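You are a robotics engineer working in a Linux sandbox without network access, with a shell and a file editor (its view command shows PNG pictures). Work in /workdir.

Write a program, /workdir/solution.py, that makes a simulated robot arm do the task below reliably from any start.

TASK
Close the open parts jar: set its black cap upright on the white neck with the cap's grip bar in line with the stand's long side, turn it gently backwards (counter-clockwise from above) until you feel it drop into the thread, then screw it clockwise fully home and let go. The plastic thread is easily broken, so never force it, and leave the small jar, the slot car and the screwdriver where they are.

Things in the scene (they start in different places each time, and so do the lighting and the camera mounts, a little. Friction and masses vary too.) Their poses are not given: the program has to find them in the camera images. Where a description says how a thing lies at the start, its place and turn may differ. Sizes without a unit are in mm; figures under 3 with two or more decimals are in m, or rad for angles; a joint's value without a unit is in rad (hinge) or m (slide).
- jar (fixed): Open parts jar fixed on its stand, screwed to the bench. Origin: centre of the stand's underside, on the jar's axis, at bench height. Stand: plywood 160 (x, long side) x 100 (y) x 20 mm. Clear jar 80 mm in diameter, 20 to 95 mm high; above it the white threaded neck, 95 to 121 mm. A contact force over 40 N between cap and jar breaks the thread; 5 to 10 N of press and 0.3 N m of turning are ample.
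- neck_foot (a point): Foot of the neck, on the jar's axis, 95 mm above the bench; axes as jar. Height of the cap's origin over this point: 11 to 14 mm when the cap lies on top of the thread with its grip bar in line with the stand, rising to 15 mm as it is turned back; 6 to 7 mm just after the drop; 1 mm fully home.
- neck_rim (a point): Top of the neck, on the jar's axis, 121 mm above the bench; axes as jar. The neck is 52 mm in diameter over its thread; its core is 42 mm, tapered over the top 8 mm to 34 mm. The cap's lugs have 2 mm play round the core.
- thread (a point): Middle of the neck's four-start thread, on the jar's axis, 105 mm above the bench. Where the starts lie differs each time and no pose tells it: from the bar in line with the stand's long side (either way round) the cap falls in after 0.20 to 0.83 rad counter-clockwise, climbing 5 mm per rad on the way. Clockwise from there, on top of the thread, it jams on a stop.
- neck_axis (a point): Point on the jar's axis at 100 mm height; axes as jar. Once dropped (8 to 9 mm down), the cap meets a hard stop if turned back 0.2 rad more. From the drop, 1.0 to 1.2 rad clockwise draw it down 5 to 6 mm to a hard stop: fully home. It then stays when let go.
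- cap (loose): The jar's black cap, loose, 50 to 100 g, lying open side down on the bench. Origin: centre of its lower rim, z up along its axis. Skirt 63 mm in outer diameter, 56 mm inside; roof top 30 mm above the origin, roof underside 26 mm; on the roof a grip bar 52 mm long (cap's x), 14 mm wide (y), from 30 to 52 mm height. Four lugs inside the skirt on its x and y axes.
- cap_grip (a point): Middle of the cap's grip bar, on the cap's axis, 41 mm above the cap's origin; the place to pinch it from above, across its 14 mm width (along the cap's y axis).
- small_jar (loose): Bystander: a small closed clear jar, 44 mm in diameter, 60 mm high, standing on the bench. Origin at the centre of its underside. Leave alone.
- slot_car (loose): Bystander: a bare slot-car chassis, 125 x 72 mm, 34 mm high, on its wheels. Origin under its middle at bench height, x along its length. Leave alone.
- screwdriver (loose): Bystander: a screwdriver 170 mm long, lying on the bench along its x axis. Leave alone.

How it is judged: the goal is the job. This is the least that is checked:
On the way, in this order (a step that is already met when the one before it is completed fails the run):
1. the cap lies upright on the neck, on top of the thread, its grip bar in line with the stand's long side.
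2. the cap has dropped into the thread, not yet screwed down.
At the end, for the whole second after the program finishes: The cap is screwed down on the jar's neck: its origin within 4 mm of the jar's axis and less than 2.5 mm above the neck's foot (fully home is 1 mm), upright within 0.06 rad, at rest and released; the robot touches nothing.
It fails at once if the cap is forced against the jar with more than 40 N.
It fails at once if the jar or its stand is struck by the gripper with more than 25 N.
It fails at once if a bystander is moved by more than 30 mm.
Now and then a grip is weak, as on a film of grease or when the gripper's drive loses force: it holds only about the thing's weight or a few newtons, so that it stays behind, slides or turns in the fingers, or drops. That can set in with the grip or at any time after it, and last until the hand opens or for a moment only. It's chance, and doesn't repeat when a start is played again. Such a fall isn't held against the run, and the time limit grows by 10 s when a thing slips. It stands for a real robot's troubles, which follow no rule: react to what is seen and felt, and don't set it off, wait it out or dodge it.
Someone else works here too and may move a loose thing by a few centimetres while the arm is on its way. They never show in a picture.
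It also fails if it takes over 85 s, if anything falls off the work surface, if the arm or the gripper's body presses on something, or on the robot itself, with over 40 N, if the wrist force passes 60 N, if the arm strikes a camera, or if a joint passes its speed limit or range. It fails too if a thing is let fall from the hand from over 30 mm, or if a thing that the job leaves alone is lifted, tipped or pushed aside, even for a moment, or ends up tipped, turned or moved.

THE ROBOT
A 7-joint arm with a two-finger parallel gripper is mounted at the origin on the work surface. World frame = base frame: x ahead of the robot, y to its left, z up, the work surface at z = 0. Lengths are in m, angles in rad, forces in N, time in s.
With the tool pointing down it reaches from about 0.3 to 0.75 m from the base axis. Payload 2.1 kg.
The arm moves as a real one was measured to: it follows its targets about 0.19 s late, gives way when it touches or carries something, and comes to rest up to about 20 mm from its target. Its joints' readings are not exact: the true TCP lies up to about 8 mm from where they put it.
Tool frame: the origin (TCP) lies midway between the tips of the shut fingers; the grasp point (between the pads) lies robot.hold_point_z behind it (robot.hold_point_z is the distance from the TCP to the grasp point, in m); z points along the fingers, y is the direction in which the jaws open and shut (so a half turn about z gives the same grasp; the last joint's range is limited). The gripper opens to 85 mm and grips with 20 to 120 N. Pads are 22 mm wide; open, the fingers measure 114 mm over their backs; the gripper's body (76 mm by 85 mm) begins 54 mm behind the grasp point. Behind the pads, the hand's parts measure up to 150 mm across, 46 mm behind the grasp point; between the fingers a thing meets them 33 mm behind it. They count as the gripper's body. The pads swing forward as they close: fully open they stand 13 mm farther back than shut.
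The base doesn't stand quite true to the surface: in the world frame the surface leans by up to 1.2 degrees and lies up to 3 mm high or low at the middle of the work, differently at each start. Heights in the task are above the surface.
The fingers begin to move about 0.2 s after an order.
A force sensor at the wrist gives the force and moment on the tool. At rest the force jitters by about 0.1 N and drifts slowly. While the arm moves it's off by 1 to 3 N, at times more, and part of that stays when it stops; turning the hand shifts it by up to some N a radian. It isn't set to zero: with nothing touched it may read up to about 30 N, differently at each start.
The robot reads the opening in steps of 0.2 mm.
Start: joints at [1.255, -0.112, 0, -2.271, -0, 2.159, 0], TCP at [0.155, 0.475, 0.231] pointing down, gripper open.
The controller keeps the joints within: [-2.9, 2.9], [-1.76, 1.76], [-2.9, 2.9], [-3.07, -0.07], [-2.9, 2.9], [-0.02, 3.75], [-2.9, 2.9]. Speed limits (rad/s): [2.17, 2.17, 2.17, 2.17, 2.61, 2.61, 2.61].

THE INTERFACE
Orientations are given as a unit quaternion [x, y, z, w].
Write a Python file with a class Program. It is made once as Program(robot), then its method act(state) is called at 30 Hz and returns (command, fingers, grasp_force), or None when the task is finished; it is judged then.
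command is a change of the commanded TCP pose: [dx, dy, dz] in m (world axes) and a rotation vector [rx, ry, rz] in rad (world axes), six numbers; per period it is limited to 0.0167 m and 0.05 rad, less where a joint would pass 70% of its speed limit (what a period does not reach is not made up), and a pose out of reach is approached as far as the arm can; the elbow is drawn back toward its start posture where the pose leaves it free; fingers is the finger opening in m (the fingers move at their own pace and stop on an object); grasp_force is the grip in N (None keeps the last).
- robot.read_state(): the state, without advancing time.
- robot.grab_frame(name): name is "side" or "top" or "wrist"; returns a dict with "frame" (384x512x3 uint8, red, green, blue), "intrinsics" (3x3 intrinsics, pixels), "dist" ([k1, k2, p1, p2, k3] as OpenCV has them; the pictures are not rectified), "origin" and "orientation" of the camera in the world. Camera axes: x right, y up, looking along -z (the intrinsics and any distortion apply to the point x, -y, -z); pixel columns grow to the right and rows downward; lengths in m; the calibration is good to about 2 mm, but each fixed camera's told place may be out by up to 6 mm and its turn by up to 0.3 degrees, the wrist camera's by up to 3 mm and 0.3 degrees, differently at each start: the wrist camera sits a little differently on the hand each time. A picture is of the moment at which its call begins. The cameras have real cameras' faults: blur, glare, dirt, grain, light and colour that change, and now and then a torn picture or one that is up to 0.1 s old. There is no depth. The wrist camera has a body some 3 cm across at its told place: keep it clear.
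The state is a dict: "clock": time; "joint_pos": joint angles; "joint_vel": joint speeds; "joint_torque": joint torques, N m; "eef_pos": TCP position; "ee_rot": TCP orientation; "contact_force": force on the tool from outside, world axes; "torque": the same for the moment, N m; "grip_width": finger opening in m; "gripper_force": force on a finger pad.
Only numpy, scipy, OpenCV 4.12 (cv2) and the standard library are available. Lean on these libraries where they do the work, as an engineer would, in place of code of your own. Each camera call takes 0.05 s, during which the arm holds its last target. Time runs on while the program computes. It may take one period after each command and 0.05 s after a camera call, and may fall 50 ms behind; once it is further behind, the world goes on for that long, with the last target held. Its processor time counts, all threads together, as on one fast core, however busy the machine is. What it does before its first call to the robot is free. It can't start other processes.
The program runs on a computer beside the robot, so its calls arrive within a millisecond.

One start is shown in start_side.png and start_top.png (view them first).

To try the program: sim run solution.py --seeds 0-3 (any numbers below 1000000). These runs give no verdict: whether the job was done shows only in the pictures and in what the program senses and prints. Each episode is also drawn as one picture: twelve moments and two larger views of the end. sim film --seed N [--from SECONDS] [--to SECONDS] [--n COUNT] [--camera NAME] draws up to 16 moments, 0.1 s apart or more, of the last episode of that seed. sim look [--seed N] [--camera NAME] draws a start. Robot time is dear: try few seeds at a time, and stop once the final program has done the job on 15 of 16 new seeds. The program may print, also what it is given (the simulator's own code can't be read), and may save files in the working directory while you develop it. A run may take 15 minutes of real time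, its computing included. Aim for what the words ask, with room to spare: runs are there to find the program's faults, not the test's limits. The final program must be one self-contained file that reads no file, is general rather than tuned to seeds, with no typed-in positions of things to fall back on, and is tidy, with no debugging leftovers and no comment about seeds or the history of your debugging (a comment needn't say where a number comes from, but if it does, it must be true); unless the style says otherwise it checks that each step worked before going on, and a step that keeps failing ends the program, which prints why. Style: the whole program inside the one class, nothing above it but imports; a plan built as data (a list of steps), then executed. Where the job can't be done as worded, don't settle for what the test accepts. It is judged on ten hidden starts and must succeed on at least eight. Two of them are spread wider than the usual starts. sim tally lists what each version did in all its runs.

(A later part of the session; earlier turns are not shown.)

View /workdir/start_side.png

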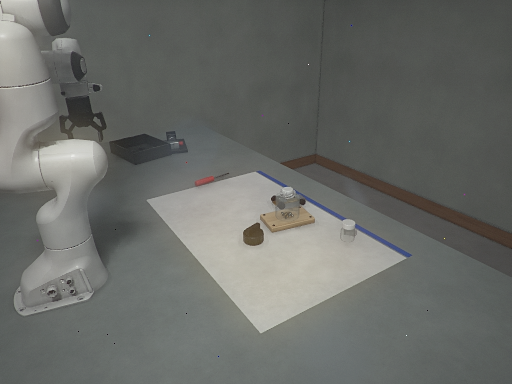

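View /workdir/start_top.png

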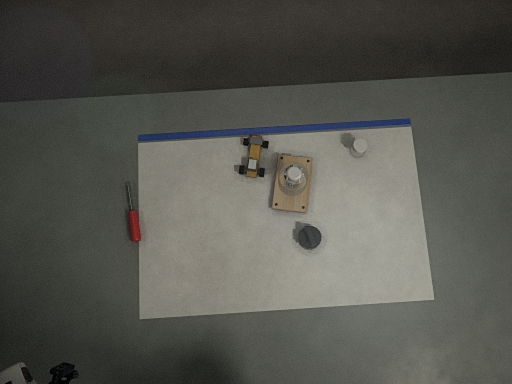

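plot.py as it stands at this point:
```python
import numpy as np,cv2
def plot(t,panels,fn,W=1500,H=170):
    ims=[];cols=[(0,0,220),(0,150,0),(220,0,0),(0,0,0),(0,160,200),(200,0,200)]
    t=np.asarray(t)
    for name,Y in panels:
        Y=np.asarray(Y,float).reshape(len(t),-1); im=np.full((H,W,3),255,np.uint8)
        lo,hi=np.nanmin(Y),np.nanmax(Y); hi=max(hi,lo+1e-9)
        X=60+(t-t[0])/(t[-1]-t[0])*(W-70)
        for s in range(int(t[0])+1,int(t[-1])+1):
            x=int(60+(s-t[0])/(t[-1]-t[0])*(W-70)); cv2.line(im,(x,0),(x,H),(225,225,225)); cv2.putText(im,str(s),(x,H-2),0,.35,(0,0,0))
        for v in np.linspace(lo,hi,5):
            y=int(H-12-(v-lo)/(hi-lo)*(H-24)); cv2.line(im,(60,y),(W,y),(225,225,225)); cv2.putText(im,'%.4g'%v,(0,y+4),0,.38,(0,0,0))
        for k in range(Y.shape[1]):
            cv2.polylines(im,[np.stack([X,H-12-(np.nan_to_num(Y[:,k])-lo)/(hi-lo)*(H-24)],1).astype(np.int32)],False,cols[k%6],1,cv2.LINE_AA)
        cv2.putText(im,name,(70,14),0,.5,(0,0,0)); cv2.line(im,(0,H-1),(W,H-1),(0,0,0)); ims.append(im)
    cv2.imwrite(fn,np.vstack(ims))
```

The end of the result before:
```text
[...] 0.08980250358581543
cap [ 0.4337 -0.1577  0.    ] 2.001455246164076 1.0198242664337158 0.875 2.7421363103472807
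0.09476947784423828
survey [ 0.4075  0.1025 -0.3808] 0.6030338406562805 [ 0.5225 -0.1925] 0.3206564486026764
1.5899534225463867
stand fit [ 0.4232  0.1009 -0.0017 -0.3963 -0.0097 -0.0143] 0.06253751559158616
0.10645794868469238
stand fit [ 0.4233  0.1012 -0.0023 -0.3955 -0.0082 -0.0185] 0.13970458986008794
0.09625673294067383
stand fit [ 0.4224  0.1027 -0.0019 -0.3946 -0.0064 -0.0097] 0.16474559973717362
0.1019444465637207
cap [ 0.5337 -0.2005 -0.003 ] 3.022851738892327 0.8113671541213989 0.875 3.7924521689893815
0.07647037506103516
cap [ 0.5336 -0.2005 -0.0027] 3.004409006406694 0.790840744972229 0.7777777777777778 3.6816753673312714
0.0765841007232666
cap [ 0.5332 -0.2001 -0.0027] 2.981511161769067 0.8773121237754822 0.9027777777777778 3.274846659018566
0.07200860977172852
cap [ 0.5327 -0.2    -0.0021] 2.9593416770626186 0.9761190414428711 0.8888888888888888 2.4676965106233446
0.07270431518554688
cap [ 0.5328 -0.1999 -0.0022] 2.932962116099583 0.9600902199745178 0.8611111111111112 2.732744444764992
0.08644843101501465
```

```bash
cd /workdir; cat > a4.py <<'E'
import pickle,glob,numpy as np,cv2,sys
from plot import plot
from scipy.spatial.transform import Rotation as Rot
f=sorted(glob.glob('data/r_*'))[int(sys.argv[1])]
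t0,t1=(float(sys.argv[2]),float(sys.argv[3])) if len(sys.argv)>3 else (0,99)
d=pickle.load(open(f,'rb')); L=[l for l in d['L'] if t0<=l[0]['clock']<=t1]
t=[l[0]['clock'] for l in L]; g=lambda n:np.array([l[0][n] for l in L])
P=g('eef_pos');C=np.cumsum([l[1] for l in L],0);W=np.array([l[3] for l in L])
R=Rot.from_quat(g('ee_rot'));x=R.apply([1,0,0]);yaw=np.arctan2(x[:,1],x[:,0]);z=R.apply([0,0,1])
plot(t,[('xy mm, cmd xy',1e3*np.c_[P[:,:2]-P[0,:2],C[:,:2]]),('z, cmd z',1e3*np.c_[P[:,2],P[0,2]+C[:,2]]),('yaw, cmd',np.c_[yaw,yaw[0]+C[:,5]]),('tilt',z[:,:2]),('F',np.clip(W[:,:3],-30,30)),('T',W[:,3:]),('w mm, gripF',np.c_[np.minimum(g('grip_width')*1e3,45),g('gripper_force')])],'pl.png',H=180)
E
cat > sheet.py <<'E'
import pickle,glob,numpy as np,cv2,sys
f=sorted(glob.glob('data/r_*'))[int(sys.argv[1])]
t0,t1=(float(sys.argv[2]),float(sys.argv[3])) if len(sys.argv)>3 else (0,99)
d=pickle.load(open(f,'rb')); ims=[]
for c,v,st,*_ in d['V']:
    if t0<=st['clock']<=t1:
        im=(255*(v['frame'][...,::-1]/255.)**.7).astype(np.uint8).copy(); cv2.putText(im,'%.1f'%st['clock'],(5,20),0,.7,(0,0,255),2); ims.append(im)
if len(ims)>12: ims=[ims[i] for i in np.linspace(0,len(ims)-1,12).round().astype(int)]
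while len(ims)%3: ims.append(ims[0]*0)
cv2.imwrite('m.png',np.vstack([np.hstack(ims[i:i+3]) for i in range(0,len(ims),3)]))
E
cat solution.py dev_tail.py > dev.py; time sim run dev.py --seeds 10; python3 a4.py -1 14 99; python3 sheet.py -1 7 99
```

View /workdir/pl.png

View /workdir/m.png

```text
seed 10: ran (45.87 s, 0.25 s of it while the program computed)
  peaks (forces smoothed over 0.04 s; joint_speed as a share of its limit): {'wrist_N': 9.99, 'joint_speed': 0.46}
  printed:
    0.0 step survey
    0.0 survey [ 0.63   -0.0175 -0.3108] 0.6951 [ 0.4275 -0.15  ] 1.0367
    0.0 step measure jar
    6.8 stand fit [ 0.6358 -0.026   0.0041 -0.298  -0.0036  0.0027] 0.1037
    6.8 stand fit [ 0.6359 -0.0259  0.0041 -0.2979 -0.0013  0.0012] 0.0785
    6.8 stand fit [ 0.6349 -0.0269  0.0039 -0.2979  0.0042  0.0031] 0.0948
    6.8 stand fit [ 0.6349 -0.027   0.004  -0.2982 -0.0029  0.0043] 0.1463
    6.8 jar [array([ 0.6358, -0.026 ,  0.0041, -0.298 , -0.0036,  0.0027]), array([ 0.6359, -0.0259,  0.0041, -0.2979, -0.0013,  0.0012]), array([ 0.6349, -0.0269,  0.0039, -0.2979,  0.0042,  0.0031]), array([ 0.6349, -0.027 ,  0.004 , -0.2982, -0.0029,  0.0043])]
    6.8 step find cap
    8.9 cap [ 0.4328 -0.1591 -0.0007] 1.9879 1.2135 0.9444 4.6257
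    8.9 step grip cap
    11.6 cap [ 0.4303 -0.1588  0.0004] 1.9826 1.068 0.9028 4.624
    13.4 cap [ 0.4304 -0.1588  0.0002] 2.0494 1.0953 0.8611 4.2192
    16.8 touch [ 0.0009 -0.0002  0.0347]
    17.6 width 0.013 42.1881 [ 0.0033 -0.0012  0.0358]
    17.6 held [-0.0016  0.0023  0.0301] 0.86
    17.6 step carry cap
    19.4 held [-0.0006  0.0019  0.0338] 0.94
    23.0 held [-0.0006  0.002   0.0341] 0.84
    23.0 step seat cap
    27.5 seat touch [ 0.0006 -0.0003  0.0101]
    28.8 seated [ 0.0007 -0.0003  0.0099]
    28.8 held [-0.0005  0.002   0.0341] 0.86
    28.8 step turn back
    33.5 drop [0.0011 0.0005 0.0073] 0.5579
    34.5 dropped [0.0001 0.0004 0.004 ] 0.5729
    34.5 held [-0.0006  0.0019  0.0342] 0.94
    34.5 step screw home
    41.7 stop [-0.0007 -0.0012 -0.0015] -0.4761 1.049
    42.3 home [-0.0008 -0.0012 -0.0015] -0.4812
    42.3 held [-0.0005  0.0021  0.0343] 0.92
    42.3 step let go
    44.5 cap [ 0.6352 -0.0282  0.096 ] 2.392 1.2183 0.875 4.9007
seed 10 drawn, picture: /workdir/pics/film_5_10.png
1 run

real	2m52.568s
user	0m0.054s
sys	0m0.026s
```

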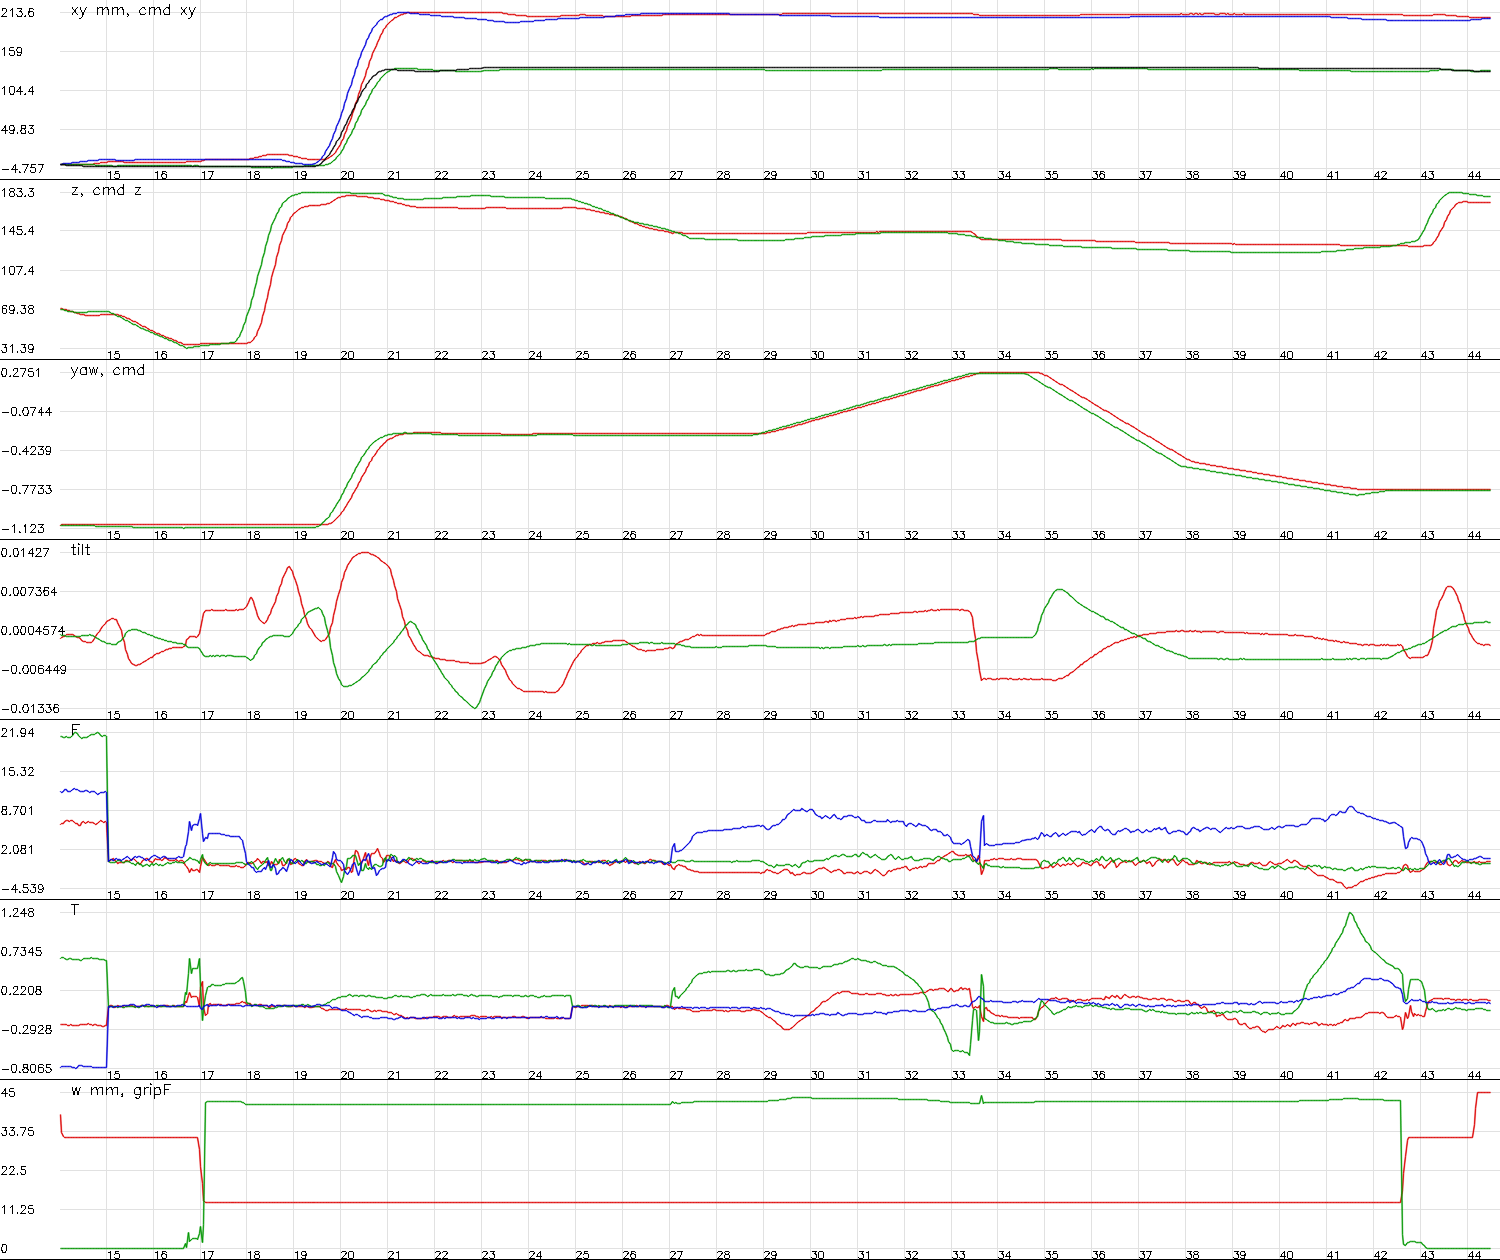

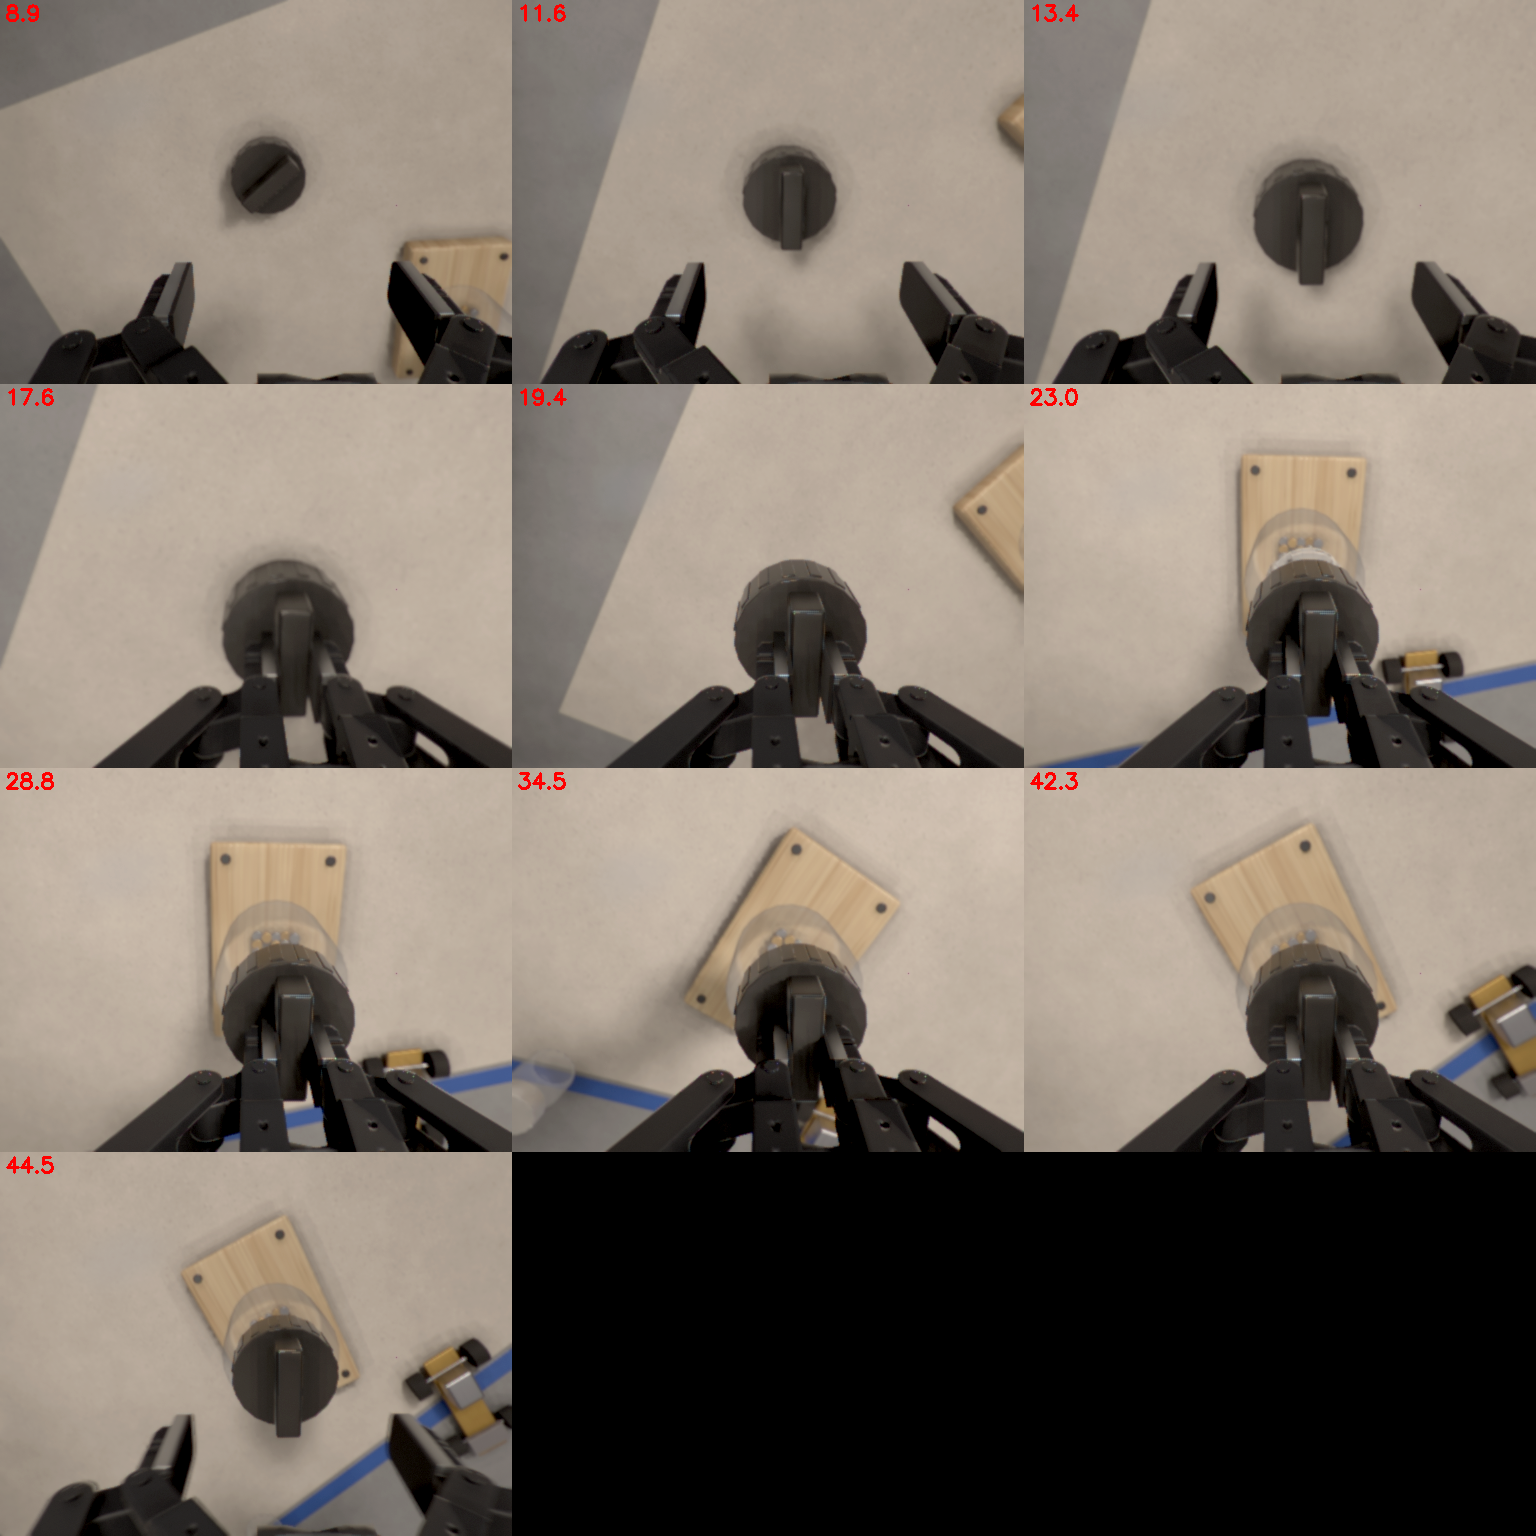

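```bash
cd /workdir; python3 a4.py -1 26 43
```

View /workdir/pl.png

View /workdir/pics/film_5_10.png

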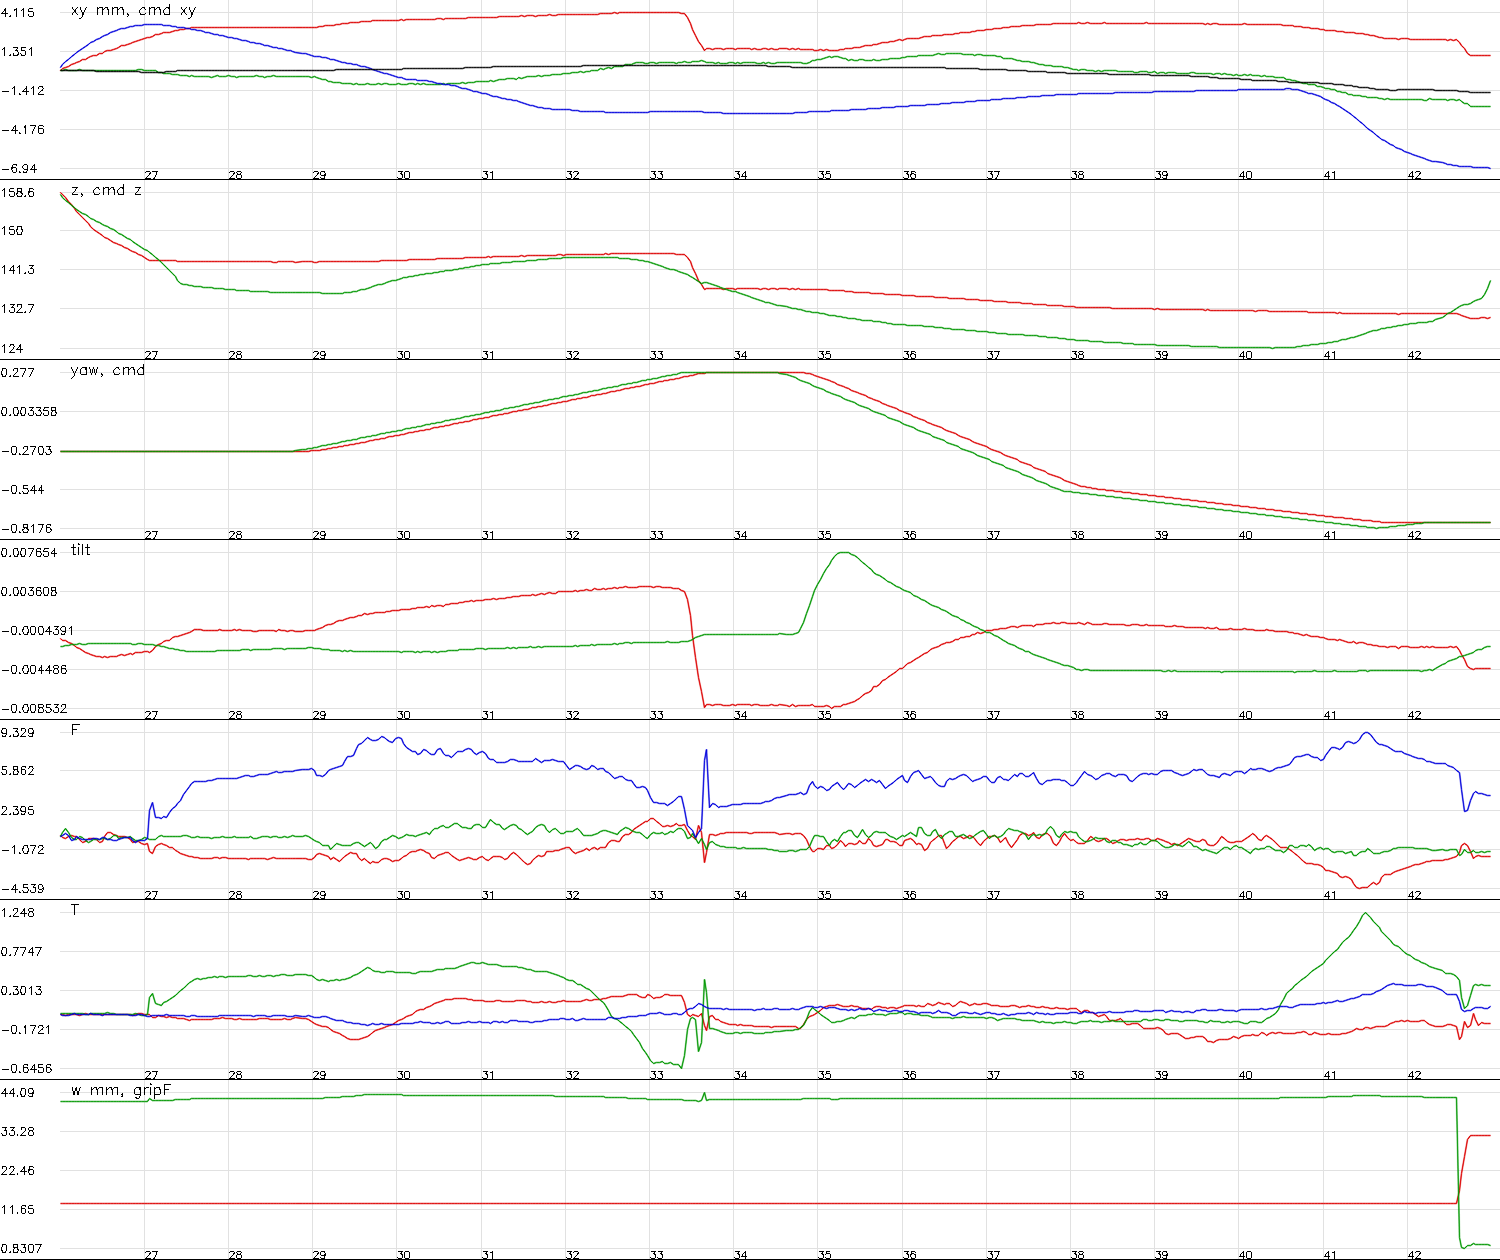

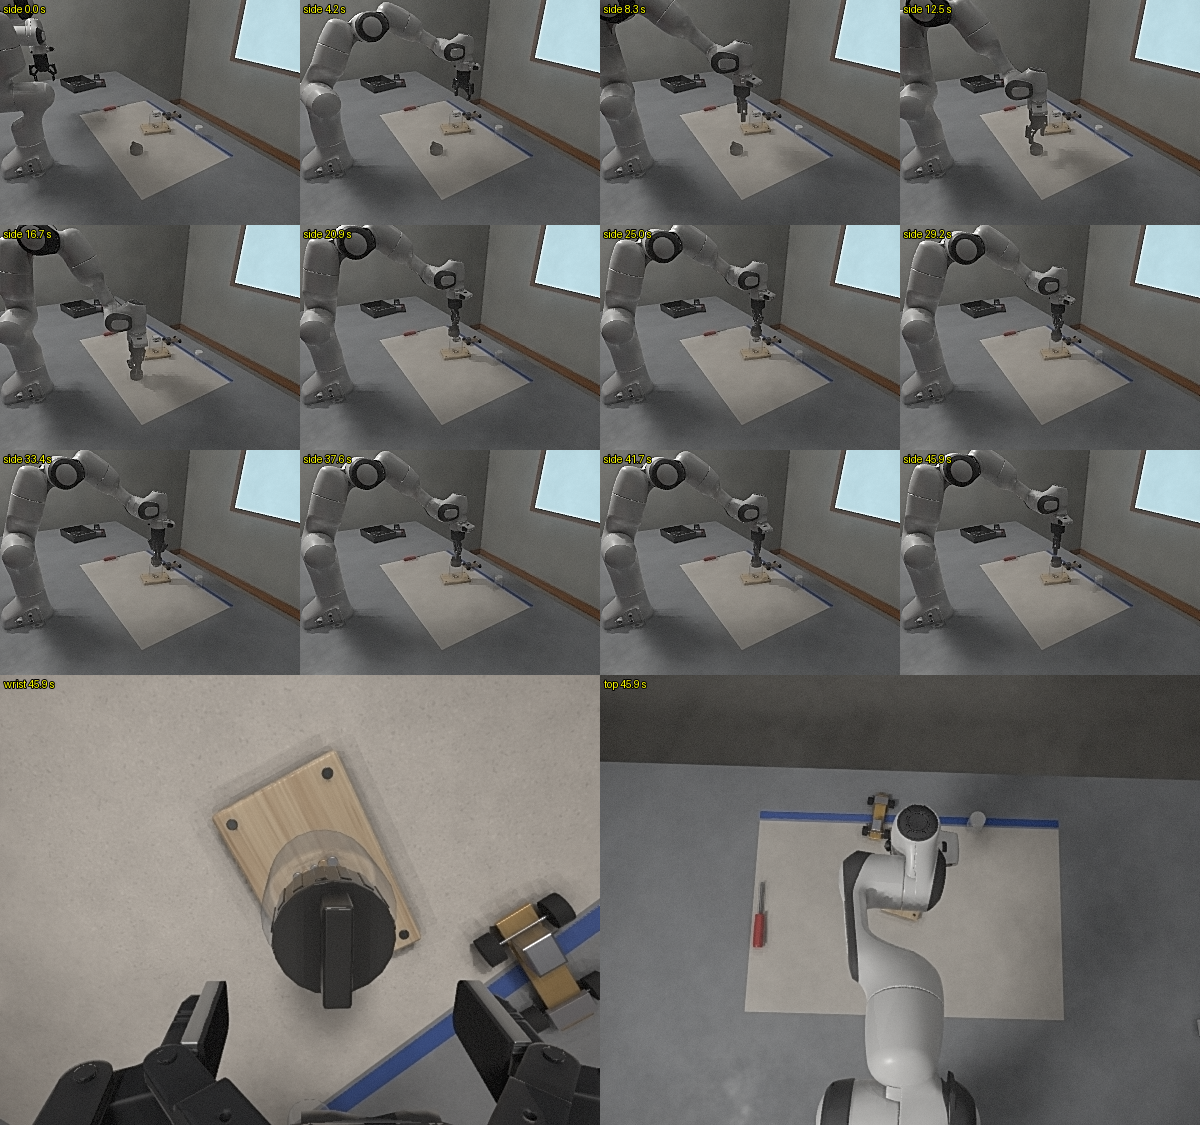

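```bash
cd /workdir; cat > a5.py <<'E'
import pickle,glob,numpy as np,sys
from scipy.spatial.transform import Rotation as Rot
np.set_printoptions(precision=3,suppress=True,linewidth=200)
d=pickle.load(open(sorted(glob.glob('data/r_*'))[int(sys.argv[1])],'rb'));L=[l for l in d['L'] if l[0]['clock']<26]
g=lambda n:np.array([l[0][n] for l in L])
R=Rot.from_quat(g('ee_rot'));x=R.apply([1,0,0]);yaw=np.arctan2(x[:,1],x[:,0]);W=np.c_[g('contact_force'),g('torque')];q=g('joint_pos');t=g('clock')
for i in range(0,len(L)-8,15): print('%.1f yaw %.3f q7 %.3f'%(t[i],yaw[i:i+6].mean(),q[i:i+6,6].mean()),W[i:i+6].mean(0))
for nm,A in(('lin',np.c_[yaw*0+1,yaw]),('sin',np.c_[yaw*0+1,np.sin(yaw),np.cos(yaw)]),('q7',np.c_[yaw*0+1,yaw,q[:,6]]),('sin+t',np.c_[yaw*0+1,np.sin(yaw),np.cos(yaw),t])):
    c=np.linalg.lstsq(A,W,rcond=None)[0];print(nm,c[:,5],(W-A@c).std(0))
E
python3 a5.py -1
```

```text
0.0 yaw 1.255 q7 0.000 [ 4.055 20.751 12.083 -0.789 -0.153  0.521]
0.8 yaw 1.191 q7 -0.001 [ 3.248 21.968 11.253 -0.713 -0.075  0.48 ]
1.3 yaw 0.978 q7 -0.053 [ 3.335 20.891 13.304 -0.794 -0.029  0.354]
1.8 yaw 0.691 q7 -0.167 [ 3.972 22.416 11.733 -0.881  0.13   0.151]
2.3 yaw 0.411 q7 -0.287 [ 5.407 21.289 12.024 -0.871  0.262 -0.066]
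2.8 yaw 0.226 q7 -0.316 [ 5.669 21.899 11.821 -0.85   0.339 -0.218]
3.3 yaw 0.194 q7 -0.308 [ 5.184 21.964 11.82  -0.822  0.367 -0.226]
3.8 yaw 0.184 q7 -0.291 [ 5.189 21.682 12.456 -0.836  0.384 -0.223]
4.3 yaw 0.188 q7 -0.270 [ 4.851 21.765 12.051 -0.815  0.38  -0.222]
4.8 yaw 0.189 q7 -0.258 [ 4.899 22.018 12.088 -0.812  0.377 -0.228]
5.3 yaw 0.188 q7 -0.246 [ 5.037 21.988 11.933 -0.81   0.368 -0.219]
5.9 yaw -0.156 q7 0.075 [ 4.972 22.792 12.724 -0.73   0.508 -0.47 ]
6.4 yaw -0.328 q7 0.232 [ 5.59  22.    12.28  -0.638  0.558 -0.57 ]
7.0 yaw -0.329 q7 0.234 [ 6.273 22.005 11.74  -0.598  0.518 -0.55 ]
7.5 yaw -0.345 q7 0.202 [ 6.431 22.031 12.934 -0.614  0.518 -0.57 ]
8.0 yaw -0.357 q7 0.109 [ 5.16  21.7   12.214 -0.659  0.595 -0.576]
8.5 yaw -0.360 q7 0.040 [ 5.148 21.409 12.501 -0.657  0.632 -0.579]
9.1 yaw -0.342 q7 0.024 [ 6.119 21.623 12.17  -0.602  0.572 -0.545]
9.6 yaw -0.711 q7 0.388 [ 5.785 22.236 12.33  -0.413  0.653 -0.727]
10.1 yaw -1.115 q7 0.792 [ 6.125 20.86  11.76  -0.2    0.603 -0.791]
10.6 yaw -1.160 q7 0.832 [ 6.609 21.022 11.857 -0.181  0.596 -0.791]
11.1 yaw -1.168 q7 0.831 [ 6.594 21.026 12.058 -0.176  0.6   -0.794]
11.6 yaw -1.156 q7 0.809 [ 6.775 21.111 12.18  -0.203  0.625 -0.792]
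12.1 yaw -1.156 q7 0.804 [ 7.422 20.326 12.192 -0.205  0.61  -0.789]
12.6 yaw -1.158 q7 0.804 [ 6.859 21.211 12.085 -0.212  0.604 -0.793]
13.1 yaw -1.158 q7 0.804 [ 6.794 21.279 12.08  -0.202  0.621 -0.787]
13.7 yaw -1.145 q7 0.792 [ 6.788 20.862 12.198 -0.207  0.619 -0.798]
14.2 yaw -1.088 q7 0.734 [ 6.762 21.312 12.008 -0.24   0.626 -0.794]
14.7 yaw -1.087 q7 0.733 [ 6.494 21.609 11.696 -0.237  0.636 -0.798]
15.2 yaw -1.088 q7 0.733 [ 6.596 21.353 11.959 -0.243  0.62  -0.798]
15.7 yaw -1.088 q7 0.733 [ 6.652 20.851 12.251 -0.24   0.62  -0.791]
16.1 yaw -1.089 q7 0.734 [ 7.081 20.925 12.258 -0.235  0.619 -0.789]
16.6 yaw -1.092 q7 0.739 [ 5.59  21.631 15.961 -0.137  0.973 -0.795]
17.1 yaw -1.094 q7 0.740 [ 6.061 21.065 16.373 -0.222  0.898 -0.791]
17.6 yaw -1.094 q7 0.740 [ 5.834 21.139 15.804 -0.202  0.958 -0.786]
18.2 yaw -1.094 q7 0.740 [ 6.782 20.637 10.145 -0.224  0.624 -0.787]
18.7 yaw -1.094 q7 0.740 [ 6.639 21.69  10.417 -0.234  0.626 -0.787]
19.2 yaw -1.095 q7 0.741 [ 6.702 21.22  11.429 -0.248  0.638 -0.796]
19.8 yaw -1.064 q7 0.736 [ 6.222 20.577 12.033 -0.294  0.705 -0.794]
20.2 yaw -0.760 q7 0.581 [ 7.118 21.653 10.419 -0.385  0.675 -0.746]
20.8 yaw -0.406 q7 0.372 [ 6.786 21.099 10.003 -0.518  0.547 -0.59 ]
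21.2 yaw -0.282 q7 0.280 [ 5.597 21.722 11.647 -0.634  0.533 -0.528]
21.8 yaw -0.271 q7 0.267 [ 5.63  21.569 11.295 -0.646  0.546 -0.52 ]
22.2 yaw -0.272 q7 0.267 [ 5.732 21.742 11.554 -0.631  0.546 -0.517]
22.8 yaw -0.272 q7 0.267 [ 5.605 21.754 11.352 -0.624  0.54  -0.529]
23.3 yaw -0.280 q7 0.267 [ 5.628 21.443 11.429 -0.629  0.532 -0.523]
23.8 yaw -0.282 q7 0.266 [ 5.834 21.887 11.206 -0.639  0.531 -0.526]
24.3 yaw -0.278 q7 0.259 [ 5.806 21.617 11.44  -0.647  0.535 -0.517]
24.8 yaw -0.278 q7 0.257 [ 5.819 21.75  11.631 -0.648  0.541 -0.529]
25.3 yaw -0.278 q7 0.256 [ 5.767 21.648 11.412 -0.639  0.552 -0.526]
lin [-0.303  0.488] [0.603 0.665 1.249 0.103 0.105 0.083]
sin [-0.037  0.683 -0.318] [0.601 0.623 1.238 0.038 0.082 0.012]
q7 [-0.334  0.651  0.304] [0.602 0.64  1.249 0.057 0.094 0.065]
sin+t [-0.038  0.688 -0.323  0.   ] [0.601 0.623 1.219 0.037 0.081 0.012]
```

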